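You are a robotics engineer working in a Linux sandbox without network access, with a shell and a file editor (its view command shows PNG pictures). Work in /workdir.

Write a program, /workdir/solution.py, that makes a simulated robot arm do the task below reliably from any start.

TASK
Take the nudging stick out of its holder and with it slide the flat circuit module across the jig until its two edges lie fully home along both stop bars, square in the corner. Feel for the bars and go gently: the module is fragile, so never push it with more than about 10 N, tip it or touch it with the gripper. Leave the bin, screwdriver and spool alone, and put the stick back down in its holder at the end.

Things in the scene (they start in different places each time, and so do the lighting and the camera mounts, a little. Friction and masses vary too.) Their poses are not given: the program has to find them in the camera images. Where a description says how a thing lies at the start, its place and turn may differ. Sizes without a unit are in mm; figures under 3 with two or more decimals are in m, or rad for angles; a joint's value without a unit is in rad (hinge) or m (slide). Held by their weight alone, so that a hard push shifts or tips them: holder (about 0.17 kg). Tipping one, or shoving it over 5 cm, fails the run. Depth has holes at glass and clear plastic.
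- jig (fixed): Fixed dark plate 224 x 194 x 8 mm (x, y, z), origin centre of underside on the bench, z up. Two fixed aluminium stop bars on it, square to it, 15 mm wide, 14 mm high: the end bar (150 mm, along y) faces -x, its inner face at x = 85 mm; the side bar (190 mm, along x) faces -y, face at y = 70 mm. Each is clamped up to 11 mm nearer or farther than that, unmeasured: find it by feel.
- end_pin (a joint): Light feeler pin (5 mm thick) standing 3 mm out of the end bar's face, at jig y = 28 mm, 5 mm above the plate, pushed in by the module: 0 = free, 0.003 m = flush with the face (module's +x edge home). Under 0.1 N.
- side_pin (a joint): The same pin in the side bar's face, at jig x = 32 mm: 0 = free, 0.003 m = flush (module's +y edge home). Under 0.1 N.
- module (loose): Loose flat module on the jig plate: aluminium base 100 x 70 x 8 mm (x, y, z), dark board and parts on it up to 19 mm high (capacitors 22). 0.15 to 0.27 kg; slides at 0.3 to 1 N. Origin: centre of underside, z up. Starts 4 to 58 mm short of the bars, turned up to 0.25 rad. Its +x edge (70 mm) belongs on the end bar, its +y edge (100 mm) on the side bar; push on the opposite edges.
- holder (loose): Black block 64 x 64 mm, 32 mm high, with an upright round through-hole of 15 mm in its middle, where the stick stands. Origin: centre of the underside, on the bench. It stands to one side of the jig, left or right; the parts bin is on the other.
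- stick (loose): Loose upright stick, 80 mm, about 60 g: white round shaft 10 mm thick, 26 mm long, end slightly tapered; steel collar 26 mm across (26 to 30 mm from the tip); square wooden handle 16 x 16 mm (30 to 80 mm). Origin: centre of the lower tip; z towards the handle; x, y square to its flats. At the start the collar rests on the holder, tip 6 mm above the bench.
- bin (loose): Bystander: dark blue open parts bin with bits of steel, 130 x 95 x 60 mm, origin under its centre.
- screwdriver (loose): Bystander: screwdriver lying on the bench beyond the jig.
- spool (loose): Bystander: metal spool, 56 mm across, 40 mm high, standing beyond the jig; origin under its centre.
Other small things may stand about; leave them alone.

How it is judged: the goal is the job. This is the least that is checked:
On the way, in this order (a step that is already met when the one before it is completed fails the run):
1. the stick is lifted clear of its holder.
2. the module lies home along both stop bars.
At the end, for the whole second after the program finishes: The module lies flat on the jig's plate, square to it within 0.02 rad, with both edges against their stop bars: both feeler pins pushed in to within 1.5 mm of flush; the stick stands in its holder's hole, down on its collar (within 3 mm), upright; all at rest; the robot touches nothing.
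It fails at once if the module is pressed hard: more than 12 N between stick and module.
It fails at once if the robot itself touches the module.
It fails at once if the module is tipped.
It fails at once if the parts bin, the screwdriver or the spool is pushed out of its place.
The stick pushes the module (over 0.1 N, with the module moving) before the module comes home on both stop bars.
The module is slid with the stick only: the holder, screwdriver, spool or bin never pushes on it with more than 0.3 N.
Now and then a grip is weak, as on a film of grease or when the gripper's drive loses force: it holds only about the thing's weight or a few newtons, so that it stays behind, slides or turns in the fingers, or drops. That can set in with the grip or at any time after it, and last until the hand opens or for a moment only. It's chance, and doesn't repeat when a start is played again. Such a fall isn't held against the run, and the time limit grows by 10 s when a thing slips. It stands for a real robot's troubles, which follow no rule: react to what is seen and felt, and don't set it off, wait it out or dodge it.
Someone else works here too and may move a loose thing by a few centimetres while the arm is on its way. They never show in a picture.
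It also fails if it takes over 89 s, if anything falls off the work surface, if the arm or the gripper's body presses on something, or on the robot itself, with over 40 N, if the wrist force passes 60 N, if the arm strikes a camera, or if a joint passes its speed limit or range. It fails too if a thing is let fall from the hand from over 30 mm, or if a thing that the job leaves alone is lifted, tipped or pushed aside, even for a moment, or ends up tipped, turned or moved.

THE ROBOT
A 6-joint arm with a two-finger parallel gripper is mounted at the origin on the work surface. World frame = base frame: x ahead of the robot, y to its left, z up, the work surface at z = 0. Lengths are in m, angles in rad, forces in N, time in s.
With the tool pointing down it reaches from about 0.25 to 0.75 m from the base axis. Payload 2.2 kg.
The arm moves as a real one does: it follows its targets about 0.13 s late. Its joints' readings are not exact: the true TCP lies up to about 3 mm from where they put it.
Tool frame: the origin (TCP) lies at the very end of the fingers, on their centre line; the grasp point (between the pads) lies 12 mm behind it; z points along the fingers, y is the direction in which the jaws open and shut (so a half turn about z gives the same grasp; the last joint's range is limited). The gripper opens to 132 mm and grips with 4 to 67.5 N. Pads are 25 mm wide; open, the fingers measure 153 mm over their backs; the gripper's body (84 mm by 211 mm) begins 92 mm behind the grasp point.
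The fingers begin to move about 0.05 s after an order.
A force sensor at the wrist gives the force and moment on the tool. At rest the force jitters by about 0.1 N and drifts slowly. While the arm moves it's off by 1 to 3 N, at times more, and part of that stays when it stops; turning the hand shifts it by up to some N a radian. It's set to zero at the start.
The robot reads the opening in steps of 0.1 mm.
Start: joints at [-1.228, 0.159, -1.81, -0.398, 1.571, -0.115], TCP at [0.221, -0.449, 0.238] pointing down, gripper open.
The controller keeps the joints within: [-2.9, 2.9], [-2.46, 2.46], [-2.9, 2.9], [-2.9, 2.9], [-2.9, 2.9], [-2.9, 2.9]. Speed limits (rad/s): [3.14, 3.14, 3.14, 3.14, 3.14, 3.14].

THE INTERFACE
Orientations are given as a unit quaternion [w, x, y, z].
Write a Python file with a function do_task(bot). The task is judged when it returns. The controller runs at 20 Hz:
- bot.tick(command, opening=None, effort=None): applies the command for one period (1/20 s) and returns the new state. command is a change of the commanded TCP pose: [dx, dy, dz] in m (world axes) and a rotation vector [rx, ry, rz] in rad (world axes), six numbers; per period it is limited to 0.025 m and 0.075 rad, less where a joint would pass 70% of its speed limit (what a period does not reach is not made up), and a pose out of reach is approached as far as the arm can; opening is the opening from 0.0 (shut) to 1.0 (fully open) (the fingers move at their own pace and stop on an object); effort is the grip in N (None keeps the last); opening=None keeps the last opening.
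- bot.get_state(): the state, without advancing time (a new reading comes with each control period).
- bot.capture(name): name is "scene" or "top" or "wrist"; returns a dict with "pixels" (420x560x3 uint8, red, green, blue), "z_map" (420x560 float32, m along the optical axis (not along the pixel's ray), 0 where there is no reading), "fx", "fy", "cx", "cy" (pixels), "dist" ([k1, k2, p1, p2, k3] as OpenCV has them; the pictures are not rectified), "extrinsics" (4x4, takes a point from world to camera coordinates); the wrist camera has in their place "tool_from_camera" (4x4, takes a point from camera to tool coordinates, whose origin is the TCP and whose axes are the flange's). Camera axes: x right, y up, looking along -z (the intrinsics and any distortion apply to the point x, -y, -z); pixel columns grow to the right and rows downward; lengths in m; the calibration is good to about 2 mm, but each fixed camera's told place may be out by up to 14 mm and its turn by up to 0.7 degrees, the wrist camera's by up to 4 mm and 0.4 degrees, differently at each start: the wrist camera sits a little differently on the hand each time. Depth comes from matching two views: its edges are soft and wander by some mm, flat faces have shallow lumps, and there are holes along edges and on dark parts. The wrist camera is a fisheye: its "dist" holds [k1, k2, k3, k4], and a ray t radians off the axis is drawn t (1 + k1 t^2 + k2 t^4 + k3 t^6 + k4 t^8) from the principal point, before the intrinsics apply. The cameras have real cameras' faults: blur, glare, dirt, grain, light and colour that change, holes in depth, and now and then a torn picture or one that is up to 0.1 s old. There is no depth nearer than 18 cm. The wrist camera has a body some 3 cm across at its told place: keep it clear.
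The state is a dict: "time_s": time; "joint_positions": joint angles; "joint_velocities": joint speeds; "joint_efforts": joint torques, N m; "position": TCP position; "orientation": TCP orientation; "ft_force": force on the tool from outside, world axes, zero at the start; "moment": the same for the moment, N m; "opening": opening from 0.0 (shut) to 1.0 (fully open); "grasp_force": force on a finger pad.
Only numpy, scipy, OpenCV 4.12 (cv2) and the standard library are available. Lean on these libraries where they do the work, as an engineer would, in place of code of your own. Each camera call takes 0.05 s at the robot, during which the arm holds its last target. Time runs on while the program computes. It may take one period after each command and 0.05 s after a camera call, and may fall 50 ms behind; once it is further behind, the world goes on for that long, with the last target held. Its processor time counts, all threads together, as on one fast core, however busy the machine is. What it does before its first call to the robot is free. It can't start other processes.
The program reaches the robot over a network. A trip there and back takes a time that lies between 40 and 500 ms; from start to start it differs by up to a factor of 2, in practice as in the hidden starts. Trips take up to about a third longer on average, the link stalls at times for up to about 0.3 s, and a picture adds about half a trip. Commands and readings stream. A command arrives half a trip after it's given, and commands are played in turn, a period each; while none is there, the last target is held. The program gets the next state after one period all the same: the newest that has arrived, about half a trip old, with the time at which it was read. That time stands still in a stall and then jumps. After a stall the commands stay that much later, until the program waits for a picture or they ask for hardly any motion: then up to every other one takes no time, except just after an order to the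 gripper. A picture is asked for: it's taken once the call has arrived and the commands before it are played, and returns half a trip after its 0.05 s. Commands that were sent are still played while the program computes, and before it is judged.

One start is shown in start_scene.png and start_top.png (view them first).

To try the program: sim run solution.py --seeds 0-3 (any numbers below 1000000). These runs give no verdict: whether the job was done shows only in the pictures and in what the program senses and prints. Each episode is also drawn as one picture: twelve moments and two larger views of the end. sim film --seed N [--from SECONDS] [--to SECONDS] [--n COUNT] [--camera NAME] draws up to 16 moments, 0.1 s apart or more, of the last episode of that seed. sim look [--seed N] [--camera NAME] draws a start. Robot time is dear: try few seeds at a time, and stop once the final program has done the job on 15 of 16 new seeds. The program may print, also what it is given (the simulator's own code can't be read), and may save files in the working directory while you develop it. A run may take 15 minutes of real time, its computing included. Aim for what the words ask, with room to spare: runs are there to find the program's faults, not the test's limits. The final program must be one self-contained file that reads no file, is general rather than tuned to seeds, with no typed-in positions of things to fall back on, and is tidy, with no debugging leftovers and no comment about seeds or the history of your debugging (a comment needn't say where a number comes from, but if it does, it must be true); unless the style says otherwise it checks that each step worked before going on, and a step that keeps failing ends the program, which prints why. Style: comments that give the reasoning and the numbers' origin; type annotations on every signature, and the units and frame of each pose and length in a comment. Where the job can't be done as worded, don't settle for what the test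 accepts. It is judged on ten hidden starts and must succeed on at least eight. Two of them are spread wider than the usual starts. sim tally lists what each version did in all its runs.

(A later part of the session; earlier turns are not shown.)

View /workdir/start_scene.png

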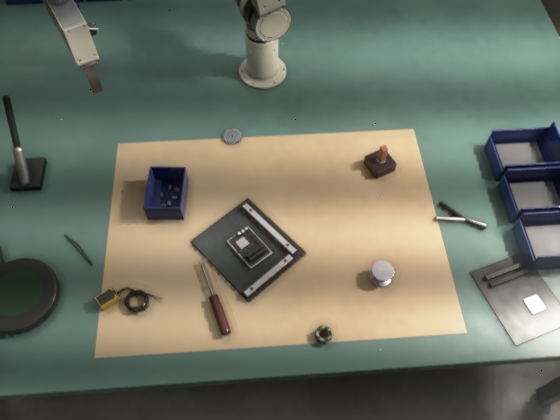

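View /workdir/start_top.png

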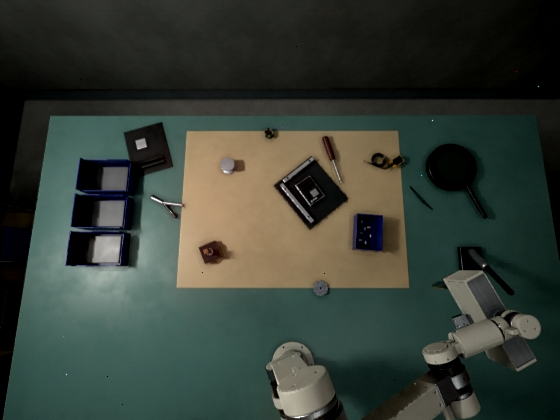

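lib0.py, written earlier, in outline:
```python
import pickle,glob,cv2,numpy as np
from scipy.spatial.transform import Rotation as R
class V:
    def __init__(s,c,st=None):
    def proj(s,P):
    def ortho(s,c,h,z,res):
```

```bash
cd /workdir; cat > probe1.py <<'E'
import numpy as np, pickle, time
from scipy.spatial.transform import Rotation as R
def do_task(bot):
    s=bot.get_state()
    p=np.array(s['position']);q=s['orientation'];Rc=R.from_quat([*q[1:],q[0]])
    log=[];out={'w':[],'log':log}
    Rd=R.from_euler('x',np.pi); tag=['']
    def tick(d,r=(0,0,0),**k):
        nonlocal p
        p=p+d;s=bot.tick([*d,*r],**k);log.append((tag[0],p.copy(),s));return s
    def wait(n,**k):
        for i in range(n):s=tick(np.zeros(3),**k)
        return s
    def go(pt,y,n,w=8):
        nonlocal Rc
        Rt=R.from_euler('z',y)*Rd
        d=np.array(pt)-p; r=(Rt*Rc.inv()).as_rotvec()
        u=np.linspace(0,1,n+1);u=u*u*(3-2*u)
        for x in np.diff(u): tick(d*x,r*x)
        Rc=Rt;s=wait(w);print(round(s['time_s'],2),np.round(s['position']-p,4),np.round(s['ft_force'],2),s['opening']*132,s['grasp_force'])
    def cap():
        c=bot.capture('wrist');out['w'].append((c,bot.get_state()))
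    def feel(d,step,F,name,hold=2):
        tag[0]=name
        f0=np.mean([wait(1)['ft_force'] for i in range(5)],0)
        for i in range(200):
            tick(d*step);s=wait(hold) if hold else log[-1][2]
            if -(s['ft_force']-f0)@d>F:break
        wait(15)
        for i in range(20):tick(-d*.0001)
        wait(10);tag[0]=''
    H=np.array([.4745,.2427,0]);y=0.087
    wait(1,opening=0.)
    go(H+[-.06,0,.11],y,60);cap()
    wait(20,opening=.35);cap()
    go(H+[0,0,.11],y,15);cap()
    go(H+[0,0,.043],y,20);cap()
    tag[0]='grip';wait(20,opening=0.,effort=60);tag[0]='';cap()
    go(H+[0,0,.11],y,20);cap()
    a=np.radians(-44.3);ex=np.array([np.cos(a),np.sin(a),0]);ey=np.array([-ex[1],ex[0],0]);J=np.array([.5008,-.045,0])
    go(J-.06*ex-.06*ey+[0,0,.09],0,35);cap()
    go(J-.07*ex+.068*ey+[0,0,.09],0,20);cap()
    go(J-.07*ex+.068*ey+[0,0,.052],0,15)
    feel(np.array([0,0,-1.]),.0002,6,'down',1)
    go(p+[0,0,.001],0,3);cap()
    feel(ey,.0002,8,'side',1);cap()
    go(p+[0,0,.05]-.003*ey,0,15);cap()
    go(H+[0,0,.10],y,35);cap()
    go(H+[0,0,.044],y,40);cap()
    wait(15,opening=.35)
    go(H+[0,0,.11],y,20);cap()
    pickle.dump(out,open('d/p1.pkl','wb'))
E
time sim run probe1.py --seeds 0
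cat > v2.py <<'E'
from lib0 import *
o=pickle.load(open('d/p1.pkl','rb'))
for t,p,s in o['log']:
    if t:print(t,round(s['time_s'],2),np.round(p*1e3,1),np.round((s['position']-p)*1e3,2),np.round(s['ft_force'],1),np.round(s['moment'],2),round(s['opening']*132,1),round(s['grasp_force'],1))
r=[]
for c,s in o['w']:
    v=V(c,s);Z=((v.P-v.tool[:3,3])@v.tool[:3,:3])[...,2];Z[~v.ok]=np.nan
    sl=np.s_[160:310,220:370]
    r.append(np.vstack([cv2.resize(x,None,fx=2.6,fy=2.6,interpolation=0) for x in(c['pixels'][sl][...,::-1],hv(-Z,-.06,.04)[sl])]))
r+= [r[0]*0]*(15-len(r))
cv2.imwrite('m.png',np.vstack([np.hstack(r[i:i+5]) for i in(0,5,10)]))
E
python3 v2.py
```

View /workdir/m.png

```text
seed 0: ran (41.0 s, 0.06 s of it while the program computed)
  peaks (forces smoothed over 0.04 s; joint_speed as a share of its limit): {'wrist_N': 13.39, 'joint_speed': 0.34}
  printed:
    3.42 [ 0.0003 -0.0004  0.0013] [-1.05 -0.51 -0.01] 0.5036264732547597 0.0
    5.88 [-0.0002 -0.0003  0.0006] [-0.98 -0.4  -0.07] 46.23291024478694 0.0
    7.41 [ 0.0003 -0.0004  0.0009] [-1.04 -0.3   0.04] 46.23291024478694 0.0
    10.07 [-0.0001 -0.0006  0.0007] [-1.18 -0.58 -0.34] 15.612420670897551 59.99500930309296
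    12.38 [ 0.0004 -0.0007  0.0015] [-0.98  0.09 -0.89] 15.612420670897551 59.994887709617615
    13.91 [-0.0001 -0.0004  0.0008] [-0.89 -0.34 -0.52] 15.612420670897551 59.995036125183105
    15.19 [ 0.0003 -0.0006  0.0008] [-0.95 -0.06 -0.54] 15.612420670897551 59.99501287937164
    22.34 [ 0.0007 -0.0005 -0.0012] [-2.65  0.61 11.43] 15.612420670897551 59.99582827091217
    32.38 [0.0002 0.0008 0.001 ] [-0.91 -0.05 -0.58] 15.612420670897551 59.99495565891266
    34.67 [ 0.0001 -0.0004  0.0008] [-0.68 -0.44 -0.38] 15.612420670897551 59.994943141937256
    37.2 [ 0.0002 -0.0004  0.0009] [-0.79 -0.37 -0.52] 15.612420670897551 59.99524176120758
    39.48 [-0.0001 -0.0005  0.0007] [-0.93 -0.08 -0.01] 46.23291024478694 0.0
seed 0 drawn, picture: /workdir/pics/film_2_0.png
1 run
grip 7.59 [474.5 242.7  43. ] [ 0.3  -0.39  0.88] [-0.9 -0.2 -0. ] [0.01 0.04 0.  ] 46.2 0.0
grip 7.64 [474.5 242.7  43. ] [ 0.3  -0.39  0.88] [-0.8 -0.1  0. ] [-0.    0.04  0.01] 46.2 0.0
grip 7.69 [474.5 242.7  43. ] [ 0.3  -0.39  0.88] [-0.6 -0.  -0.1] [0.01 0.04 0.  ] 40.1 0.0
grip 7.74 [474.5 242.7  43. ] [ 0.3  -0.4   0.88] [-0.9 -0.2  0. ] [0.01 0.04 0.  ] 28.7 0.0
grip 7.79 [474.5 242.7  43. ] [ 0.31 -0.41  0.88] [-2.   1.9  0.4] [ 0.08  0.1  -0.02] 15.8 17.2
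grip 7.84 [474.5 242.7  43. ] [ 0.31 -0.42  0.88] [-0.8 -0.4  0.2] [-0.04  0.02  0.01] 15.6 60.0
grip 7.89 [474.5 242.7  43. ] [ 0.31 -0.42  0.88] [-0.7 -0.5  0.1] [-0.04  0.03  0.02] 15.6 60.0
grip 7.94 [474.5 242.7  43. ] [ 0.31 -0.42  0.88] [-0.8 -0.3  0.2] [-0.04  0.02  0.01] 15.6 60.0
grip 7.99 [474.5 242.7  43. ] [ 0.29 -0.42  0.88] [-0.5 -0.3  0.7] [ 0.03 -0.08  0.01] 15.6 60.0
grip 8.04 [474.5 242.7  43. ] [ 0.27 -0.43  0.87] [-0.8 -0.1  1.3] [ 0.   -0.03  0.01] 15.6 60.0
grip 8.09 [474.5 242.7  43. ] [ 0.27 -0.43  0.87] [-0.4 -0.   1.5] [ 0.03 -0.09  0.  ] 15.6 60.0
grip 8.14 [474.5 242.7  43. ] [ 0.26 -0.43  0.87] [-0.3 -0.1  1.6] [ 0.02 -0.08  0.  ] 15.6 60.0
grip 8.19 [474.5 242.7  43. ] [ 0.27 -0.43  0.87] [-0.3 -0.1  1.6] [ 0.04 -0.08  0.01] 15.6 60.0
grip 8.24 [474.5 242.7  43. ] [ 0.27 -0.43  0.87] [-0.4 -0.1  1.5] [ 0.03 -0.07  0.02] 15.6 60.0
grip 8.29 [474.5 242.7  43. ] [ 0.27 -0.43  0.87] [-0.4 -0.1  1.3] [ 0.03 -0.07  0.01] 15.6 60.0
grip 8.34 [474.5 242.7  43. ] [ 0.27 -0.43  0.87] [-0.5 -0.   1.6] [ 0.04 -0.08  0.01] 15.6 60.0
grip 8.39 [474.5 242.7  43. ] [ 0.27 -0.43  0.87] [-0.4 -0.3  1.4] [ 0.05 -0.09  0.  ] 15.6 60.0
grip 8.44 [474.5 242.7  43. ] [ 0.27 -0.43  0.87] [-0.5 -0.   1.4] [ 0.05 -0.07  0.01] 15.6 60.0
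grip 8.49 [474.5 242.7  43. ] [ 0.26 -0.43  0.87] [-0.2 -0.2  1.3] [ 0.03 -0.07  0.  ] 15.6 60.0
grip 8.54 [474.5 242.7  43. ] [ 0.27 -0.43  0.88] [-0.3 -0.1  1.5] [ 0.04 -0.08  0.01] 15.6 60.0
down 15.24 [498.2  52.6  52. ] [ 0.3  -0.56  0.81] [-0.9 -0.2 -0.5] [0.01 0.04 0.01] 15.6 60.0
down 15.29 [498.2  52.6  52. ] [ 0.3  -0.56  0.81] [-1.1 -0.  -0.5] [0.01 0.03 0.  ] 15.6 60.0
down 15.34 [498.2  52.6  52. ] [ 0.3  -0.56  0.81] [-1.1 -0.3 -0.5] [0.02 0.03 0.02] 15.6 60.0
down 15.39 [498.2  52.6  52. ] [ 0.3  -0.56  0.81] [-1.  -0.3 -0.5] [0.01 0.04 0.  ] 15.6 60.0
down 15.44 [498.2  52.6  52. ] [ 0.3  -0.55  0.81] [-1.1 -0.3 -0.5] [0.02 0.05 0.  ] 15.6 60.0
down 15.49 [498.2  52.6  51.8] [ 0.3  -0.56  1.01] [-1.  -0.3 -0.6] [-0.    0.04  0.01] 15.6 60.0
down 15.54 [498.2  52.6  51.8] [ 0.3  -0.56  1.01] [-1.  -0.3 -0.4] [0.01 0.03 0.02] 15.6 60.0
down 15.59 [498.2  52.6  51.6] [ 0.3  -0.56  1.2 ] [-1.2 -0.3 -0.3] [-0.    0.03  0.02] 15.6 60.0
down 15.64 [498.2  52.6  51.6] [ 0.3  -0.52  1.21] [-0.8 -0.8 -0.6] [-0.02  0.04  0.01] 15.6 60.0
down 15.69 [498.2  52.6  51.4] [ 0.18 -0.27  1.36] [-0.9 -0.3 -0.8] [0.02 0.03 0.  ] 15.6 60.0
down 15.74 [498.2  52.6  51.4] [ 0.02 -0.13  1.27] [-0.7 -0.2 -0.5] [0.02 0.04 0.01] 15.6 60.0
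down 15.79 [498.2  52.6  51.2] [-0.01 -0.07  1.46] [-0.7 -0.1 -0.7] [0.02 0.02 0.  ] 15.6 60.0
down 15.84 [498.2  52.6  51.2] [ 0.08 -0.07  1.52] [-0.9 -0.1 -0.7] [0.   0.04 0.02] 15.6 60.0
down 15.89 [498.2  52.6  51. ] [ 0.17 -0.07  1.78] [-0.8 -0.2 -0.6] [0.   0.03 0.01] 15.6 60.0
down 15.94 [498.2  52.6  51. ] [ 0.2  -0.08  1.65] [-1.   0.  -0.7] [0.   0.04 0.02] 15.6 60.0
down 15.99 [498.2  52.6  50.8] [ 0.13 -0.08  1.55] [-1.1 -0.1 -0.5] [-0.    0.03  0.02] 15.6 60.0
down 16.04 [498.2  52.6  50.8] [ 0.09 -0.07  1.3 ] [-0.9 -0.4 -0.6] [ 0.    0.04 -0.  ] 15.6 60.0
down 16.09 [498.2  52.6  50.6] [ 0.09 -0.08  1.33] [-0.9 -0.1 -0.4] [0.02 0.03 0.  ] 15.6 60.0
down 16.14 [498.2  52.6  50.6] [ 0.11 -0.07  1.2 ] [-0.8 -0.  -0.6] [0.01 0.04 0.01] 15.6 60.0
down 16.19 [498.2  52.6  50.4] [ 0.14 -0.07  1.3 ] [-0.7 -0.  -0.7] [0.01 0.04 0.01] 15.6 60.0
down 16.24 [498.2  52.6  50.4] [ 0.17 -0.08  1.21] [-1.  -0.2 -0.5] [0.02 0.03 0.02] 15.6 60.0
down 16.29 [498.2  52.6  50.2] [ 0.2  -0.07  1.33] [-1.  -0.2 -0.5] [0.02 0.03 0.01] 15.6 60.0
down 16.34 [498.2  52.6  50.2] [ 0.24 -0.08  1.24] [-0.9 -0.2 -0.6] [0.   0.04 0.02] 15.6 60.0
down 16.39 [498.2  52.6  50. ] [ 0.27 -0.08  1.37] [-1.1 -0.2 -0.4] [ 0.01  0.05 -0.  ] 15.6 60.0
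down 16.4 [498.2  52.6  50. ] [ 0.28 -0.08  1.36] [-1.2 -0.2 -0.5] [0.01 0.03 0.01] 15.6 60.0
down 16.49 [498.2  52.6  49.8] [ 0.35 -0.07  1.42] [-0.9 -0.2 -0.5] [0.02 0.04 0.02] 15.6 60.0
down 16.54 [498.2  52.6  49.8] [ 0.38 -0.08  1.33] [-1.  -0.2 -0.6] [0.02 0.05 0.01] 15.6 60.0
down 16.59 [498.2  52.6  49.6] [ 0.33 -0.08  1.43] [-1.  -0.3 -0.5] [0.01 0.03 0.01] 15.6 60.0
down 16.64 [498.2  52.6  49.6] [ 0.06 -0.08  1.17] [-1.   0.1 -0.5] [0.   0.04 0.01] 15.6 60.0
down 16.69 [498.2  52.6  49.4] [-0.13 -0.07  1.16] [-1.3  0.2 -0.7] [ 0.02  0.05 -0.01] 15.6 60.0
down 16.74 [498.2  52.6  49.4] [-0.12 -0.07  1.06] [-1.  -0.1 -0.6] [0.01 0.04 0.02] 15.6 60.0
down 16.79 [498.2  52.6  49.2] [-0.08 -0.08  1.19] [-1.1 -0.2 -0.9] [0.01 0.05 0.02] 15.6 60.0
down 16.84 [498.2  52.6  49.2] [-0.03 -0.07  1.11] [-0.8  0.  -0.8] [0.   0.04 0.02] 15.6 60.0
down 16.89 [498.2  52.6  49. ] [-0.   -0.07  1.24] [-0.8 -0.2 -0.7] [0.01 0.03 0.01] 15.6 60.0
down 16.94 [498.2  52.6  49. ] [ 0.04 -0.08  1.16] [-1.1 -0.2 -0.7] [0.01 0.04 0.01] 15.6 60.0
down 16.99 [498.2  52.6  48.8] [ 0.07 -0.07  1.28] [-1.  -0.3 -0.6] [0.   0.03 0.01] 15.6 60.0
down 17.04 [498.2  52.6  48.8] [ 0.11 -0.08  1.2 ] [-1.2 -0.3 -0.4] [0.01 0.03 0.01] 15.6 60.0
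down 17.09 [498.2  52.6  48.6] [ 0.14 -0.07  1.32] [-0.9 -0.2 -0.4] [0.01 0.04 0.01] 15.6 60.0
down 17.14 [498.2  52.6  48.6] [ 0.18 -0.08  1.24] [-0.9  0.1 -0.5] [0.02 0.03 0.02] 15.6 60.0
down 17.19 [498.2  52.6  48.4] [ 0.21 -0.08  1.37] [-1.  -0.2 -0.5] [0.02 0.03 0.02] 15.6 60.0
down 17.24 [498.2  52.6  48.4] [ 0.25 -0.07  1.29] [-0.9 -0.1 -0.5] [0.01 0.03 0.01] 15.6 60.0
down 17.29 [498.2  52.6  48.2] [ 0.28 -0.08  1.41] [-1.  -0.4 -0.6] [0.   0.03 0.01] 15.6 60.0
down 17.34 [498.2  52.6  48.2] [ 0.32 -0.08  1.32] [-0.9 -0.2 -0.6] [0.01 0.04 0.01] 15.6 60.0
down 17.39 [498.2  52.6  48. ] [ 0.35 -0.08  1.45] [-0.8 -0.4 -0.5] [0.   0.02 0.02] 15.6 60.0
down 17.44 [498.2  52.6  48. ] [ 0.39 -0.07  1.37] [-1.  -0.4 -0.8] [0.   0.05 0.01] 15.6 60.0
down 17.49 [498.2  52.6  47.8] [ 0.2  -0.07  1.37] [-0.9 -0.4 -0.8] [-0.01  0.03  0.02] 15.6 60.0
down 17.54 [498.2  52.6  47.8] [-0.06 -0.07  1.1 ] [-1.  -0.3 -0.8] [-0.01  0.04  0.02] 15.6 60.0
down 17.59 [498.2  52.6  47.6] [-0.16 -0.07  1.14] [-1.  -0.2 -1. ] [-0.    0.06 -0.  ] 15.6 60.0
down 17.64 [498.2  52.6  47.6] [-0.1  -0.07  1.07] [-0.9 -0.4 -0.9] [0.01 0.04 0.01] 15.6 60.0
down 17.69 [498.2  52.6  47.4] [-0.07 -0.07  1.2 ] [-1.1 -0.3 -1. ] [-0.01  0.05  0.  ] 15.6 60.0
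down 17.74 [498.2  52.6  47.4] [-0.02 -0.07  1.12] [-1.3 -0.4 -0.8] [-0.    0.04  0.01] 15.6 60.0
down 17.79 [498.2  52.6  47.2] [ 0.   -0.08  1.24] [-1.2 -0.3 -1. ] [0.   0.06 0.03] 15.6 60.0
down 17.84 [498.2  52.6  47.2] [ 0.05 -0.08  1.17] [-1.1 -0.1 -0.9] [0.01 0.04 0.01] 15.6 60.0
down 17.89 [498.2  52.6  47. ] [ 0.07 -0.07  1.28] [-1.2 -0.  -0.9] [0.   0.04 0.01] 15.6 60.0
down 17.94 [498.2  52.6  47. ] [ 0.11 -0.07  1.2 ] [-1.1 -0.3 -0.8] [ 0.    0.03 -0.  ] 15.6 60.0
down 17.99 [498.2  52.6  46.8] [ 0.14 -0.07  1.32] [-1.1 -0.2 -0.8] [0.01 0.06 0.02] 15.6 60.0
down 18.04 [498.2  52.6  46.8] [ 0.18 -0.07  1.24] [-1.  -0.2 -0.8] [-0.    0.04  0.01] 15.6 60.0
down 18.09 [498.2  52.6  46.6] [ 0.21 -0.07  1.37] [-1.2 -0.3 -0.6] [0.02 0.02 0.01] 15.6 60.0
down 18.14 [498.2  52.6  46.6] [ 0.25 -0.07  1.28] [-1.  -0.4 -0.6] [ 0.01  0.05 -0.01] 15.6 60.0
down 18.19 [498.2  52.6  46.4] [ 0.28 -0.08  1.41] [-1.1 -0.4 -0.7] [0.   0.04 0.01] 15.6 60.0
down 18.24 [498.2  52.6  46.4] [ 0.32 -0.07  1.33] [-1.1 -0.4 -1. ] [0.01 0.03 0.  ] 15.6 60.0
down 18.29 [498.2  52.6  46.2] [ 0.35 -0.08  1.45] [-0.9 -0.2 -0.8] [-0.01  0.03  0.01] 15.6 60.0
down 18.34 [498.2  52.6  46.2] [ 0.39 -0.08  1.37] [-1.  -0.5 -0.8] [-0.    0.04  0.02] 15.6 60.0
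down 18.39 [498.2  52.6  46. ] [ 0.25 -0.08  1.39] [-0.9 -0.4 -0.6] [-0.01  0.04  0.02] 15.6 60.0
down 18.44 [498.2  52.6  46. ] [-0.04 -0.07  1.12] [-1.1 -0.3 -0.8] [0.01 0.04 0.01] 15.6 60.0
down 18.49 [498.2  52.6  45.8] [-0.16 -0.07  1.15] [-0.9 -0.3 -0.6] [-0.01  0.04  0.01] 15.6 60.0
down 18.54 [498.2  52.6  45.8] [-0.12 -0.07  1.06] [-0.8 -0.3 -0.5] [-0.01  0.04  0.02] 15.6 60.0
down 18.59 [498.2  52.6  45.6] [-0.08 -0.07  1.19] [-0.9 -0.3 -0.3] [-0.01  0.04 -0.  ] 15.6 60.0
down 18.64 [498.2  52.6  45.6] [-0.04 -0.07  1.11] [-1.1 -0.4 -0.4] [0.01 0.02 0.02] 15.6 60.0
down 18.69 [498.2  52.6  45.4] [-0.01 -0.08  1.23] [-1.  -0.3 -0.6] [0.   0.02 0.  ] 15.6 60.0
down 18.74 [498.2  52.6  45.4] [ 0.03 -0.07  1.16] [-1.  -0.4 -0.5] [0.01 0.05 0.01] 15.6 60.0
down 18.79 [498.2  52.6  45.2] [ 0.06 -0.07  1.28] [-0.9 -0.4 -0.6] [0.02 0.04 0.  ] 15.6 60.0
down 18.84 [498.2  52.6  45.2] [ 0.1  -0.07  1.2 ] [-1.1 -0.3 -0.8] [0.01 0.05 0.02] 15.6 60.0
down 18.89 [498.2  52.6  45. ] [ 0.12 -0.07  1.32] [-0.8 -0.3 -0.5] [-0.01  0.03  0.02] 15.6 60.0
down 18.94 [498.2  52.6  45. ] [ 0.17 -0.08  1.23] [-0.7 -0.5 -0.5] [-0.    0.02  0.01] 15.6 60.0
down 18.99 [498.2  52.6  44.8] [ 0.19 -0.08  1.35] [-0.9 -0.5 -0.7] [-0.01  0.03  0.02] 15.6 60.0
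down 19.04 [498.2  52.6  44.8] [ 0.24 -0.08  1.28] [-0.9 -0.5 -0.7] [ 0.01  0.02 -0.  ] 15.6 60.0
down 19.09 [498.2  52.6  44.6] [ 0.26 -0.08  1.39] [-0.9 -0.6 -0.8] [-0.    0.03  0.  ] 15.6 60.0
down 19.14 [498.2  52.6  44.6] [ 0.3  -0.08  1.31] [-0.9 -0.5 -0.7] [0.02 0.03 0.02] 15.6 60.0
down 19.19 [498.2  52.6  44.4] [ 0.32 -0.07  1.43] [-0.9 -0.3 -0.7] [0.01 0.04 0.02] 15.6 60.0
down 19.24 [498.2  52.6  44.4] [ 0.37 -0.13  1.36] [-1.1  0.2 -0.6] [0.03 0.03 0.01] 15.6 60.0
down 19.29 [498.2  52.6  44.2] [ 0.47 -0.35  1.52] [-1.2 -0.2  0.1] [ 0.07  0.07 -0.  ] 15.6 60.0
down 19.34 [498.2  52.6  44.2] [ 0.59 -0.5   1.51] [-1.1  0.1  0.8] [0.1  0.09 0.01] 15.6 60.0
down 19.39 [498.2  52.6  44. ] [ 0.58 -0.53  1.69] [-1.4  0.6  2.5] [0.22 0.15 0.02] 15.6 60.0
down 19.44 [498.2  52.6  44. ] [ 0.6  -0.53  1.67] [-1.8  0.6  3.5] [0.21 0.23 0.02] 15.6 60.0
down 19.49 [498.2  52.6  43.8] [ 0.63 -0.53  1.85] [-2.1  0.3  4.7] [ 0.21  0.38 -0.  ] 15.6 60.0
down 19.54 [498.2  52.6  43.8] [ 0.68 -0.52  1.83] [-3.   0.3  6.5] [0.22 0.6  0.  ] 15.6 60.0
down 19.59 [498.2  52.6  43.8] [ 0.73 -0.52  1.82] [-3.6  0.6  7.4] [0.2  0.75 0.01] 15.6 60.0
down 19.64 [498.2  52.6  43.8] [ 0.77 -0.53  1.8 ] [-4.3  0.8  8.8] [0.2  0.93 0.  ] 15.6 60.0
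down 19.69 [498.2  52.6  43.8] [ 0.82 -0.53  1.8 ] [-4.1  0.4  8.7] [0.18 0.9  0.01] 15.6 60.0
down 19.74 [498.2  52.6  43.8] [ 0.83 -0.53  1.79] [-4.5  0.3  9. ] [0.18 0.96 0.02] 15.6 60.0
down 19.79 [498.2  52.6  43.8] [ 0.84 -0.53  1.79] [-4.4  0.6  9. ] [0.17 0.95 0.  ] 15.6 60.0
down 19.84 [498.2  52.6  43.8] [ 0.83 -0.54  1.79] [-4.2  0.6  8.9] [0.19 0.95 0.02] 15.6 60.0
down 19.89 [498.2  52.6  43.8] [ 0.83 -0.53  1.78] [-4.3  0.5  9.1] [0.18 0.97 0.  ] 15.6 60.0
down 19.94 [498.2  52.6  43.8] [ 0.83 -0.53  1.79] [-4.3  0.5  8.9] [0.18 0.93 0.  ] 15.6 60.0
down 19.99 [498.2  52.6  43.8] [ 0.83 -0.53  1.79] [-4.2  0.5  8.9] [0.19 0.95 0.  ] 15.6 60.0
down 20.04 [498.2  52.6  43.8] [ 0.83 -0.53  1.79] [-4.4  0.5  9.1] [0.18 0.94 0.02] 15.6 60.0
down 20.09 [498.2  52.6  43.8] [ 0.83 -0.53  1.79] [-4.3  0.4  9. ] [0.19 0.95 0.01] 15.6 60.0
down 20.14 [498.2  52.6  43.8] [ 0.83 -0.53  1.79] [-4.4  0.3  9. ] [ 0.18  0.94 -0.01] 15.6 60.0
down 20.19 [498.2  52.6  43.8] [ 0.83 -0.53  1.79] [-4.2  0.4  9. ] [0.18 0.94 0.  ] 15.6 60.0
down 20.24 [498.2  52.6  43.8] [ 0.83 -0.53  1.79] [-4.3  0.5  9.1] [0.18 0.96 0.01] 15.6 60.0
down 20.29 [498.2  52.6  43.8] [ 0.83 -0.53  1.78] [-4.3  0.4  8.9] [0.2  0.95 0.03] 15.6 60.0
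down 20.34 [498.2  52.6  43.9] [ 0.83 -0.53  1.69] [-4.2  0.3  9.1] [0.2  0.95 0.  ] 15.6 60.0
down 20.39 [498.2  52.6  44. ] [ 0.83 -0.53  1.59] [-4.3  0.4  9.1] [0.18 0.96 0.  ] 15.6 60.0
down 20.44 [498.2  52.6  44.1] [ 0.83 -0.53  1.49] [-4.2  0.6  9. ] [0.16 0.96 0.02] 15.6 60.0
down 20.49 [498.2  52.6  44.2] [ 0.84 -0.53  1.39] [-4.5  0.4  8.9] [0.17 0.95 0.  ] 15.6 60.0
down 20.54 [498.2  52.6  44.3] [ 0.84 -0.53  1.29] [-4.3  0.4  9.1] [0.19 0.96 0.02] 15.6 60.0
down 20.59 [498.2  52.6  44.4] [ 0.84 -0.53  1.19] [-4.1  0.3  9. ] [ 0.18  0.94 -0.01] 15.6 60.0
down 20.64 [498.2  52.6  44.5] [ 0.83 -0.53  1.09] [-4.2  0.2  9. ] [ 0.19  0.96 -0.  ] 15.6 60.0
down 20.69 [498.2  52.6  44.6] [ 0.84 -0.53  0.99] [-4.2  0.4  9.2] [0.17 0.95 0.  ] 15.6 60.0
down 20.74 [498.2  52.6  44.7] [ 0.83 -0.53  0.89] [-4.4  0.4  8.9] [0.19 0.94 0.01] 15.6 60.0
down 20.79 [498.2  52.6  44.8] [ 0.83 -0.53  0.79] [-4.2  0.3  8.9] [0.19 0.96 0.01] 15.6 60.0
down 20.84 [498.2  52.6  44.9] [ 0.83 -0.53  0.69] [-4.2  0.3  9. ] [0.17 0.96 0.01] 15.6 60.0
down 20.89 [498.2  52.6  45. ] [ 0.83 -0.53  0.59] [-4.3  0.3  9. ] [0.18 0.95 0.  ] 15.6 60.0
down 20.94 [498.2  52.6  45.1] [ 0.83 -0.53  0.49] [-4.3  0.3  9. ] [0.17 0.96 0.  ] 15.6 60.0
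down 20.99 [498.2  52.6  45.2] [ 0.84 -0.53  0.39] [-4.3  0.5  8.9] [ 0.17  0.94 -0.  ] 15.6 60.0
down 21.04 [498.2  52.6  45.3] [ 0.83 -0.53  0.29] [-4.3  0.4  9. ] [0.18 0.95 0.03] 15.6 60.0
down 21.09 [498.2  52.6  45.4] [ 0.83 -0.54  0.19] [-4.2  0.4  9. ] [0.17 0.95 0.01] 15.6 60.0
down 21.14 [498.2  52.6  45.5] [ 0.83 -0.53  0.09] [-4.4  0.5  9.1] [0.18 0.96 0.02] 15.6 60.0
down 21.19 [498.2  52.6  45.6] [ 0.83 -0.54 -0.01] [-4.2  0.4  9. ] [0.19 0.95 0.01] 15.6 60.0
down 21.24 [498.2  52.6  45.7] [ 0.83 -0.53 -0.11] [-4.4  0.4  8.9] [0.18 0.96 0.01] 15.6 60.0
down 21.29 [498.2  52.6  45.8] [ 0.84 -0.53 -0.21] [-4.1  0.5  8.8] [0.17 0.96 0.02] 15.6 60.0
down 21.34 [498.2  52.6  45.8] [ 0.83 -0.54 -0.21] [-4.3  0.4  8.9] [0.2  0.95 0.01] 15.6 60.0
< truncated lines 161-187 >
...9 0.4  0.02] 15.6 60.0
side 23.43 [499.2  53.6  46.8] [-0.28 -1.53 -1.26] [-2.3  0.6 12.4] [ 0.2   0.38 -0.  ] 15.6 60.0
side 23.48 [499.3  53.7  46.8] [-0.44 -1.68 -1.27] [-1.7  0.6 13.1] [0.2  0.26 0.01] 15.6 60.0
side 23.53 [499.3  53.7  46.8] [-0.44 -1.67 -1.27] [-1.9  0.7 13.3] [0.18 0.23 0.02] 15.6 60.0
side 23.58 [499.5  53.8  46.8] [-0.59 -1.82 -1.27] [-1.7  0.7 13.1] [ 0.19  0.24 -0.  ] 15.6 60.0
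side 23.63 [499.5  53.8  46.8] [-0.59 -1.82 -1.27] [-1.8  0.4 13.3] [0.19 0.24 0.01] 15.6 60.0
side 23.68 [499.6  54.   46.8] [-0.72 -1.96 -1.27] [-1.9  0.6 13.5] [0.19 0.24 0.01] 15.6 60.0
side 23.73 [499.6  54.   46.8] [-0.7  -1.96 -1.27] [-2.1  0.5 13. ] [0.18 0.31 0.02] 15.6 60.0
side 23.78 [499.7  54.1  46.8] [-0.81 -2.11 -1.26] [-2.1  0.6 12.9] [0.2  0.38 0.01] 15.6 60.0
side 23.81 [499.7  54.1  46.8] [-0.8  -2.11 -1.26] [-2.4  0.6 12.7] [0.19 0.42 0.02] 15.6 60.0
side 23.88 [499.9  54.3  46.8] [-0.92 -2.25 -1.26] [-2.6  0.6 12.5] [0.2  0.45 0.01] 15.6 60.0
side 23.93 [499.9  54.3  46.8] [-0.91 -2.25 -1.26] [-2.6  0.6 12.3] [0.19 0.48 0.01] 15.6 60.0
side 23.98 [500.   54.4  46.8] [-1.04 -2.39 -1.25] [-2.9  0.5 12.4] [0.19 0.52 0.02] 15.6 60.0
side 24.03 [500.   54.4  46.8] [-1.02 -2.39 -1.25] [-3.   0.3 12.1] [0.19 0.55 0.01] 15.6 60.0
side 24.06 [500.1  54.6  46.8] [-1.15 -2.53 -1.25] [-3.   0.5 12. ] [0.19 0.57 0.02] 15.6 60.0
side 24.06 [500.1  54.6  46.8] [-1.15 -2.53 -1.25] [-3.   0.5 12. ] [0.19 0.57 0.02] 15.6 60.0
side 24.06 [500.3  54.7  46.8] [-1.29 -2.67 -1.25] [-3.   0.5 12. ] [0.19 0.57 0.02] 15.6 60.0
side 24.06 [500.3  54.7  46.8] [-1.29 -2.67 -1.25] [-3.   0.5 12. ] [0.19 0.57 0.02] 15.6 60.0
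side 24.06 [500.4  54.8  46.8] [-1.43 -2.82 -1.25] [-3.   0.5 12. ] [0.19 0.57 0.02] 15.6 60.0
side 24.33 [500.4  54.8  46.8] [-1.38 -2.82 -1.24] [-3.3  0.4 11.8] [0.19 0.69 0.01] 15.6 60.0
side 24.38 [500.6  55.   46.8] [-1.52 -2.96 -1.24] [-3.4  0.4 11.6] [0.18 0.69 0.01] 15.6 60.0
side 24.43 [500.6  55.   46.8] [-1.51 -2.96 -1.24] [-3.3  0.4 11.6] [0.19 0.73 0.  ] 15.6 60.0
side 24.48 [500.7  55.1  46.8] [-1.63 -3.11 -1.24] [-3.6  0.6 11.1] [0.2  0.77 0.01] 15.6 60.0
side 24.53 [500.7  55.1  46.8] [-1.61 -3.11 -1.23] [-4.   0.4 11.3] [0.21 0.85 0.01] 15.6 60.0
side 24.58 [500.8  55.3  46.8] [-1.72 -3.25 -1.22] [-4.   0.5 11. ] [0.19 0.9  0.02] 15.6 60.0
side 24.63 [500.8  55.3  46.8] [-1.7  -3.25 -1.23] [-4.3  0.7 10.7] [0.2  0.94 0.01] 15.6 60.0
side 24.68 [501.   55.4  46.8] [-1.82 -3.39 -1.22] [-4.5  0.7 10.7] [0.21 0.98 0.01] 15.6 60.0
side 24.73 [501.   55.4  46.8] [-1.81 -3.39 -1.22] [-4.8  0.5 10.7] [0.2  1.02 0.01] 15.6 60.0
side 24.78 [501.1  55.6  46.8] [-1.94 -3.54 -1.22] [-4.9  0.6 10.5] [0.2  1.05 0.01] 15.6 60.0
side 24.83 [501.1  55.6  46.8] [-1.93 -3.53 -1.22] [-4.9  0.8 10.5] [0.19 1.07 0.  ] 15.6 60.0
side 24.88 [501.3  55.7  46.8] [-2.04 -3.68 -1.21] [-4.4  0.7  9.9] [0.18 0.97 0.01] 15.6 60.0
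side 24.93 [501.3  55.7  46.8] [-2.01 -3.68 -1.2 ] [-4.5  0.7  9.2] [0.17 0.98 0.01] 15.6 60.0
side 24.98 [501.4  55.8  46.8] [-2.12 -3.84 -1.19] [-4.   0.4  8.6] [ 0.16  0.87 -0.01] 15.6 60.0
side 25.03 [501.4  55.8  46.8] [-2.08 -3.84 -1.18] [-3.6  0.5  7.7] [0.15 0.78 0.01] 15.6 60.0
side 25.08 [501.5  56.   46.8] [-2.19 -3.98 -1.17] [-4.   0.5  7.2] [0.13 0.83 0.02] 15.6 60.0
side 25.13 [501.5  56.   46.8] [-2.16 -3.99 -1.16] [-3.3  0.3  6.4] [0.11 0.68 0.02] 15.6 60.0
side 25.18 [501.7  56.1  46.8] [-2.27 -4.13 -1.15] [-3.4  0.2  5.9] [0.09 0.65 0.  ] 15.6 60.0
side 25.23 [501.7  56.1  46.8] [-2.23 -4.14 -1.14] [-2.9 -0.   5.3] [0.1 0.6 0. ] 15.6 60.0
side 25.28 [501.8  56.3  46.8] [-2.35 -4.28 -1.13] [-2.9 -0.1  4.8] [0.08 0.54 0.01] 15.6 60.0
side 25.33 [501.8  56.3  46.8] [-2.31 -4.29 -1.12] [-2.9  0.1  4.1] [0.06 0.52 0.02] 15.6 60.0
side 25.38 [502.   56.4  46.8] [-2.31 -4.44 -1.08] [-1.8 -0.1  1.3] [0.04 0.25 0.01] 15.6 60.0
side 25.43 [502.   56.4  46.8] [-2.05 -4.43 -0.96] [-1.  -0.3 -0.7] [-0.03  0.03  0.03] 15.6 60.0
side 25.48 [502.1  56.6  46.8] [-1.78 -4.07 -0.7 ] [-0.9 -0.1 -0.6] [-0.01  0.03  0.01] 15.6 60.0
side 25.53 [502.1  56.6  46.8] [-1.3  -3.43 -0.38] [-1.  -0.3 -0.4] [0.01 0.03 0.02] 15.6 60.0
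side 25.58 [502.2  56.7  46.8] [-1.05 -2.93 -0.11] [-0.5 -0.3 -0.9] [0.02 0.02 0.  ] 15.6 60.0
side 25.63 [502.2  56.7  46.8] [-0.75 -2.33  0.09] [-0.9 -0.4 -0.5] [0.03 0.02 0.01] 15.6 60.0
side 25.68 [502.4  56.9  46.8] [-0.68 -1.97  0.25] [-1.2 -0.1 -0.6] [0.01 0.02 0.03] 15.6 60.0
side 25.73 [502.4  56.9  46.8] [-0.5  -1.54  0.38] [-1.2 -0.2 -0.1] [0.03 0.03 0.01] 15.6 60.0
side 25.78 [502.5  57.   46.8] [-0.48 -1.34  0.5 ] [-0.8  0.  -0.3] [0.   0.05 0.03] 15.6 60.0
side 25.83 [502.5  57.   46.8] [-0.32 -1.07  0.6 ] [-0.9 -0.4 -0.2] [0.01 0.02 0.01] 15.6 60.0
side 25.88 [502.7  57.1  46.8] [-0.33 -1.01  0.69] [-1.  -0.2 -0.4] [0.01 0.04 0.01] 15.6 60.0
side 25.93 [502.7  57.1  46.8] [-0.2  -0.84  0.78] [-0.9 -0.4 -0.3] [-0.    0.04  0.01] 15.6 60.0
side 25.98 [502.8  57.3  46.8] [-0.21 -0.86  0.86] [-1.  -0.2 -0.2] [0.01 0.05 0.02] 15.6 60.0
side 26.03 [502.8  57.3  46.8] [-0.1  -0.75  0.94] [-0.9 -0.3 -0.1] [0.   0.04 0.02] 15.6 60.0
side 26.08 [502.9  57.4  46.8] [-0.13 -0.81  1.  ] [-1.1 -0.2 -0.2] [0.01 0.04 0.01] 15.6 60.0
side 26.13 [502.9  57.4  46.8] [-0.02 -0.73  1.08] [-1.  -0.3 -0.5] [0.01 0.03 0.01] 15.6 60.0
side 26.18 [503.1  57.6  46.8] [-0.06 -0.81  1.14] [-1.  -0.3 -0.4] [-0.    0.04  0.02] 15.6 60.0
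side 26.23 [503.1  57.6  46.8] [ 0.05 -0.74  1.2 ] [-0.9 -0.5 -0.4] [0.01 0.03 0.01] 15.6 60.0
side 26.28 [503.2  57.7  46.8] [ 0.01 -0.82  1.27] [-1.1 -0.2 -0.5] [-0.    0.04  0.02] 15.6 60.0
side 26.33 [503.2  57.7  46.8] [ 0.11 -0.75  1.33] [-0.9 -0.4 -0.5] [ 0.01  0.04 -0.  ] 15.6 60.0
side 26.38 [503.4  57.9  46.8] [ 0.06 -0.83  1.39] [-1.2 -0.6 -0.7] [ 0.01  0.04 -0.  ] 15.6 60.0
side 26.43 [503.4  57.9  46.8] [ 0.17 -0.76  1.45] [-1.  -0.5 -0.6] [-0.01  0.05  0.01] 15.6 60.0
side 26.48 [503.5  58.   46.8] [ 0.12 -0.84  1.45] [-0.9 -0.4 -0.2] [0.01 0.02 0.01] 15.6 60.0
side 26.53 [503.5  58.   46.8] [ 0.1  -0.77  1.21] [-0.9 -0.3 -0.5] [-0.01  0.04  0.01] 15.6 60.0
side 26.58 [503.6  58.1  46.8] [-0.09 -0.85  0.98] [-1.3 -0.4 -0.6] [-0.01  0.05  0.  ] 15.6 60.0
side 26.63 [503.6  58.1  46.8] [-0.09 -0.77  0.85] [-1.1 -0.3 -0.9] [-0.02  0.06  0.02] 15.6 60.0
side 26.68 [503.8  58.3  46.8] [-0.18 -0.85  0.81] [-1.2 -0.3 -0.7] [-0.01  0.04  0.02] 15.6 60.0
side 26.73 [503.8  58.3  46.8] [-0.09 -0.78  0.81] [-1.1 -0.5 -0.7] [-0.01  0.04  0.03] 15.6 60.0
side 26.78 [503.9  58.4  46.8] [-0.14 -0.85  0.83] [-1.  -0.7 -0.6] [-0.01  0.04  0.02] 15.6 60.0
side 26.83 [503.9  58.4  46.8] [-0.06 -0.78  0.84] [-1.1 -0.4 -0.5] [-0.01  0.04  0.01] 15.6 60.0
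side 26.88 [504.1  58.6  46.8] [-0.13 -0.85  0.85] [-1.2 -0.5 -0.6] [-0.01  0.04  0.02] 15.6 60.0
side 26.92 [504.1  58.6  46.8] [-0.08 -0.8   0.86] [-1.1 -0.5 -0.7] [-0.    0.04  0.  ] 15.6 60.0
side 26.92 [504.2  58.7  46.8] [-0.22 -0.94  0.86] [-1.1 -0.5 -0.7] [-0.    0.04  0.  ] 15.6 60.0
side 26.92 [504.2  58.7  46.8] [-0.22 -0.94  0.86] [-1.1 -0.5 -0.7] [-0.    0.04  0.  ] 15.6 60.0
side 26.92 [504.3  58.9  46.8] [-0.36 -1.08  0.86] [-1.1 -0.5 -0.7] [-0.    0.04  0.  ] 15.6 60.0
side 27.13 [504.3  58.9  46.8] [-0.12 -0.85  0.88] [-1.  -0.5 -0.7] [0.   0.04 0.02] 15.6 60.0
side 27.18 [504.5  59.   46.8] [-0.26 -0.98  0.87] [-1.  -0.5 -0.7] [-0.02  0.05  0.  ] 15.6 60.0
side 27.23 [504.5  59.   46.8] [-0.27 -0.98  0.86] [-1.1 -0.4 -0.8] [0.01 0.04 0.02] 15.6 60.0
side 27.28 [504.6  59.1  46.8] [-0.45 -1.07  0.84] [-1.  -0.5 -0.8] [-0.02  0.03  0.01] 15.6 60.0
side 27.33 [504.6  59.1  46.8] [-0.46 -0.86  0.84] [-1.1 -0.3 -1.2] [ 0.    0.05 -0.  ] 15.6 60.0
side 27.38 [504.8  59.3  46.8] [-0.25 -0.87  1.06] [-1.1 -0.4 -0.9] [-0.01  0.03 -0.  ] 15.6 60.0
side 27.43 [504.8  59.3  46.8] [ 0.01 -0.78  1.19] [-1.6 -1.  -0. ] [-0.18  0.27  0.  ] 15.6 60.0
side 27.48 [504.9  59.4  46.8] [-0.16 -0.89  0.96] [-1.7 -1.  -0.1] [-0.21  0.21  0.01] 15.6 60.0
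side 27.53 [504.9  59.4  46.8] [-0.18 -0.85  0.76] [-1.5 -1.1 -0.1] [-0.22  0.24  0.  ] 15.6 60.0
side 27.58 [505.   59.6  46.8] [-0.32 -0.95  0.65] [-1.8 -1.3 -0. ] [-0.28  0.28  0.01] 15.6 60.0
side 27.63 [505.   59.6  46.8] [-0.3  -0.92  0.61] [-2.2 -1.5  0.1] [-0.37  0.37  0.01] 15.6 60.0
side 27.68 [505.2  59.7  46.8] [-0.42 -1.04  0.6 ] [-2.5 -2.   0.1] [-0.46  0.44 -0.01] 15.6 60.0
side 27.73 [505.2  59.7  46.8] [-0.39 -1.02  0.59] [-2.9 -2.3  0.5] [-0.56  0.56 -0.  ] 15.6 60.0
side 27.78 [505.3  59.9  46.8] [-0.5  -1.14  0.59] [-3.3 -2.5  0.7] [-0.65  0.64 -0.  ] 15.6 60.0
side 27.83 [505.3  59.9  46.8] [-0.48 -1.11  0.57] [-3.9 -3.   0.8] [-0.77  0.74  0.01] 15.6 60.0
side 27.88 [505.5  60.   46.8] [-0.59 -1.24  0.56] [-4.2 -3.5  0.9] [-0.87  0.86 -0.  ] 15.6 60.0
side 27.93 [505.5  60.   46.8] [-0.56 -1.21  0.54] [-4.8 -4.1  1.5] [-1.    0.98 -0.01] 15.6 60.0
side 27.98 [505.6  60.1  46.8] [-0.67 -1.33  0.53] [-5.2 -4.5  1.6] [-1.09  1.08 -0.01] 15.6 60.0
side 28.03 [505.6  60.1  46.8] [-0.66 -1.32  0.48] [-5.2 -4.6  2. ] [-1.17  1.14 -0.  ] 15.6 60.0
side 28.08 [505.7  60.3  46.8] [-0.78 -1.44  0.45] [-5.1 -4.9  1.7] [-1.22  1.17 -0.  ] 15.6 60.0
side 28.13 [505.7  60.3  46.8] [-0.77 -1.43  0.41] [-5.7 -5.   2. ] [-1.28  1.24  0.01] 15.6 60.0
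side 28.18 [505.9  60.4  46.8] [-0.9  -1.56  0.37] [-5.8 -5.3  1.9] [-1.33  1.29 -0.02] 15.6 60.0
side 28.23 [505.9  60.4  46.8] [-0.89 -1.54  0.34] [-6.  -5.6  2. ] [-1.41  1.34 -0.01] 15.6 60.0
side 28.28 [506.   60.6  46.8] [-1.02 -1.67  0.3 ] [-6.4 -5.6  2.3] [-1.44  1.38 -0.01] 15.6 60.0
side 28.33 [506.   60.6  46.8] [-1.   -1.65  0.26] [-6.3 -5.9  2.2] [-1.53  1.45 -0.01] 15.6 60.0
side 28.38 [506.2  60.7  46.8] [-1.13 -1.8   0.22] [-6.5 -5.8  2.3] [-1.47  1.48 -0.  ] 15.6 60.0
side 28.42 [506.2  60.7  46.8] [-1.13 -1.79  0.19] [-6.9 -5.8  2.7] [-1.51  1.5  -0.01] 15.6 60.0
side 28.42 [506.3  60.9  46.8] [-1.27 -1.93  0.19] [-6.9 -5.8  2.7] [-1.51  1.5  -0.01] 15.6 60.0
side 28.42 [506.3  60.9  46.8] [-1.27 -1.93  0.19] [-6.9 -5.8  2.7] [-1.51  1.5  -0.01] 15.6 60.0
side 28.42 [506.4  61.   46.8] [-1.41 -2.07  0.19] [-6.9 -5.8  2.7] [-1.51  1.5  -0.01] 15.6 60.0
side 28.42 [506.4  61.   46.8] [-1.41 -2.07  0.19] [-6.9 -5.8  2.7] [-1.51  1.5  -0.01] 15.6 60.0
side 28.68 [506.6  61.1  46.8] [-1.49 -2.19  0.06] [-7.2 -6.4  2.6] [-1.63  1.66 -0.02] 15.6 60.0
side 28.73 [506.6  61.1  46.8] [-1.49 -2.19  0.06] [-7.  -6.3  2.6] [-1.63  1.65 -0.01] 15.6 60.0
side 28.78 [506.7  61.3  46.8] [-1.63 -2.34  0.06] [-7.2 -6.4  2.7] [-1.63  1.66 -0.02] 15.6 60.0
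side 28.83 [506.7  61.3  46.8] [-1.61 -2.33  0.06] [-7.2 -6.4  2.4] [-1.64  1.71 -0.01] 15.6 60.0
side 28.88 [506.7  61.3  46.8] [-1.6  -2.33  0.07] [-7.6 -6.6  2.5] [-1.63  1.81 -0.01] 15.6 60.0
side 28.93 [506.7  61.3  46.8] [-1.57 -2.33  0.07] [-7.9 -6.4  2.2] [-1.63  1.88 -0.01] 15.6 60.0
side 28.98 [506.7  61.3  46.8] [-1.54 -2.31  0.05] [-8.2 -7.   3.3] [-1.81  2.   -0.02] 15.6 60.0
side 29.03 [506.7  61.3  46.8] [-1.49 -2.31 -0.08] [-8.4 -7.5  3.4] [-1.93  1.98 -0.02] 15.6 60.0
side 29.08 [506.7  61.3  46.8] [-1.48 -2.3  -0.16] [-8.4 -7.7  3.4] [-1.97  1.98 -0.01] 15.6 60.0
side 29.13 [506.7  61.3  46.8] [-1.47 -2.31 -0.2 ] [-8.6 -7.8  3.5] [-1.97  2.   -0.01] 15.6 60.0
side 29.18 [506.7  61.3  46.8] [-1.47 -2.31 -0.2 ] [-8.7 -7.7  3.4] [-1.98  2.01 -0.02] 15.6 60.0
side 29.23 [506.7  61.3  46.8] [-1.47 -2.31 -0.2 ] [-8.4 -7.6  3.4] [-1.96  2.   -0.02] 15.6 60.0
side 29.28 [506.7  61.3  46.8] [-1.47 -2.31 -0.2 ] [-8.4 -7.9  3.3] [-1.98  1.99 -0.02] 15.6 60.0
side 29.33 [506.7  61.3  46.8] [-1.47 -2.32 -0.21] [-8.5 -7.8  3.5] [-1.97  2.01 -0.01] 15.6 60.0
side 29.38 [506.7  61.3  46.8] [-1.47 -2.31 -0.2 ] [-8.3 -7.9  3.3] [-1.95  2.   -0.01] 15.6 60.0
side 29.43 [506.7  61.3  46.8] [-1.47 -2.31 -0.2 ] [-8.5 -7.8  3.5] [-1.97  2.   -0.01] 15.6 60.0
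side 29.48 [506.7  61.3  46.8] [-1.47 -2.31 -0.2 ] [-8.4 -7.7  3.5] [-1.97  2.   -0.03] 15.6 60.0
side 29.53 [506.7  61.3  46.8] [-1.47 -2.31 -0.2 ] [-8.5 -7.7  3.3] [-1.98  2.   -0.03] 15.6 60.0
side 29.58 [506.7  61.3  46.8] [-1.47 -2.31 -0.21] [-8.5 -7.7  3.4] [-1.97  2.   -0.02] 15.6 60.0
side 29.63 [506.6  61.2  46.8] [-1.4  -2.24 -0.2 ] [-8.5 -7.8  3.4] [-1.98  2.   -0.01] 15.6 60.0
side 29.68 [506.6  61.1  46.8] [-1.33 -2.17 -0.2 ] [-8.4 -7.7  3.4] [-1.96  2.01 -0.02] 15.6 60.0
side 29.73 [506.5  61.1  46.8] [-1.26 -2.1  -0.21] [-8.4 -7.8  3.6] [-1.97  2.01 -0.02] 15.6 60.0
side 29.78 [506.4  61.   46.8] [-1.19 -2.03 -0.21] [-8.5 -7.7  3.3] [-1.97  2.01 -0.02] 15.6 60.0
side 29.83 [506.4  60.9  46.8] [-1.12 -1.95 -0.21] [-8.6 -7.8  3.3] [-1.97  2.01 -0.02] 15.6 60.0
side 29.88 [506.3  60.9  46.8] [-1.05 -1.88 -0.21] [-8.5 -7.8  3.4] [-1.97  2.   -0.02] 15.6 60.0
side 29.93 [506.2  60.8  46.8] [-0.98 -1.81 -0.2 ] [-8.4 -7.7  3.4] [-1.96  1.99 -0.02] 15.6 60.0
side 29.98 [506.2  60.7  46.8] [-0.91 -1.74 -0.2 ] [-8.2 -7.6  3.5] [-1.96  2.   -0.01] 15.6 60.0
side 30.03 [506.1  60.6  46.8] [-0.84 -1.67 -0.2 ] [-8.5 -7.7  3.4] [-1.97  2.   -0.  ] 15.6 60.0
side 30.08 [506.   60.6  46.8] [-0.78 -1.6  -0.2 ] [-8.4 -7.8  3.3] [-1.97  2.   -0.03] 15.6 60.0
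side 30.13 [505.9  60.5  46.8] [-0.71 -1.52 -0.21] [-8.5 -7.8  3.2] [-1.99  2.   -0.  ] 15.6 60.0
side 30.15 [505.9  60.4  46.8] [-0.63 -1.45 -0.2 ] [-8.5 -7.9  3.5] [-1.98  2.01 -0.02] 15.6 60.0
side 30.15 [505.8  60.4  46.8] [-0.56 -1.38 -0.2 ] [-8.5 -7.9  3.5] [-1.98  2.01 -0.02] 15.6 60.0
side 30.15 [505.7  60.3  46.8] [-0.49 -1.31 -0.2 ] [-8.5 -7.9  3.5] [-1.98  2.01 -0.02] 15.6 60.0
side 30.33 [505.7  60.2  46.8] [-0.42 -1.24 -0.2 ] [-8.6 -7.7  3.6] [-1.99  2.   -0.01] 15.6 60.0
side 30.38 [505.6  60.1  46.8] [-0.35 -1.16 -0.2 ] [-8.5 -7.8  3.1] [-1.98  2.02 -0.02] 15.6 60.0
side 30.43 [505.5  60.1  46.8] [-0.28 -1.09 -0.2 ] [-8.5 -7.9  3.5] [-1.97  2.   -0.  ] 15.6 60.0
side 30.48 [505.5  60.   46.8] [-0.22 -1.02 -0.2 ] [-8.4 -7.7  3.4] [-1.97  2.02 -0.04] 15.6 60.0
side 30.53 [505.4  59.9  46.8] [-0.14 -0.95 -0.2 ] [-8.4 -7.7  3.6] [-1.96  2.01 -0.03] 15.6 60.0
side 30.58 [505.3  59.9  46.8] [-0.08 -0.88 -0.2 ] [-8.6 -7.8  3.2] [-1.97  2.01 -0.02] 15.6 60.0
side 30.63 [505.3  59.9  46.8] [-0.08 -0.88 -0.21] [-8.5 -7.9  3.4] [-1.97  1.99 -0.02] 15.6 60.0
side 30.68 [505.3  59.9  46.8] [-0.07 -0.88 -0.2 ] [-8.5 -7.8  3.5] [-1.96  2.   -0.02] 15.6 60.0
side 30.73 [505.3  59.9  46.8] [-0.08 -0.88 -0.21] [-8.4 -7.9  3.4] [-1.97  2.   -0.02] 15.6 60.0
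side 30.78 [505.3  59.9  46.8] [-0.07 -0.88 -0.2 ] [-8.4 -7.6  3.6] [-1.96  2.   -0.01] 15.6 60.0
side 30.83 [505.3  59.9  46.8] [-0.08 -0.88 -0.21] [-8.3 -7.7  3.4] [-1.96  2.   -0.  ] 15.6 60.0
side 30.88 [505.3  59.9  46.8] [-0.07 -0.88 -0.2 ] [-8.5 -7.7  3.5] [-1.98  2.01 -0.01] 15.6 60.0
side 30.93 [505.3  59.9  46.8] [-0.07 -0.88 -0.2 ] [-8.3 -7.7  3.4] [-1.98  2.02 -0.02] 15.6 60.0
side 30.98 [505.3  59.9  46.8] [-0.08 -0.88 -0.21] [-8.4 -7.8  3.4] [-1.98  2.   -0.02] 15.6 60.0
side 31.03 [505.3  59.9  46.8] [-0.07 -0.88 -0.2 ] [-8.6 -7.8  3.4] [-1.97  2.01 -0.04] 15.6 60.0
side 31.08 [505.3  59.9  46.8] [-0.08 -0.88 -0.2 ] [-8.4 -7.8  3.3] [-1.98  2.01 -0.02] 15.6 60.0

real	1m2.282s
user	0m0.057s
sys	0m0.009s
```

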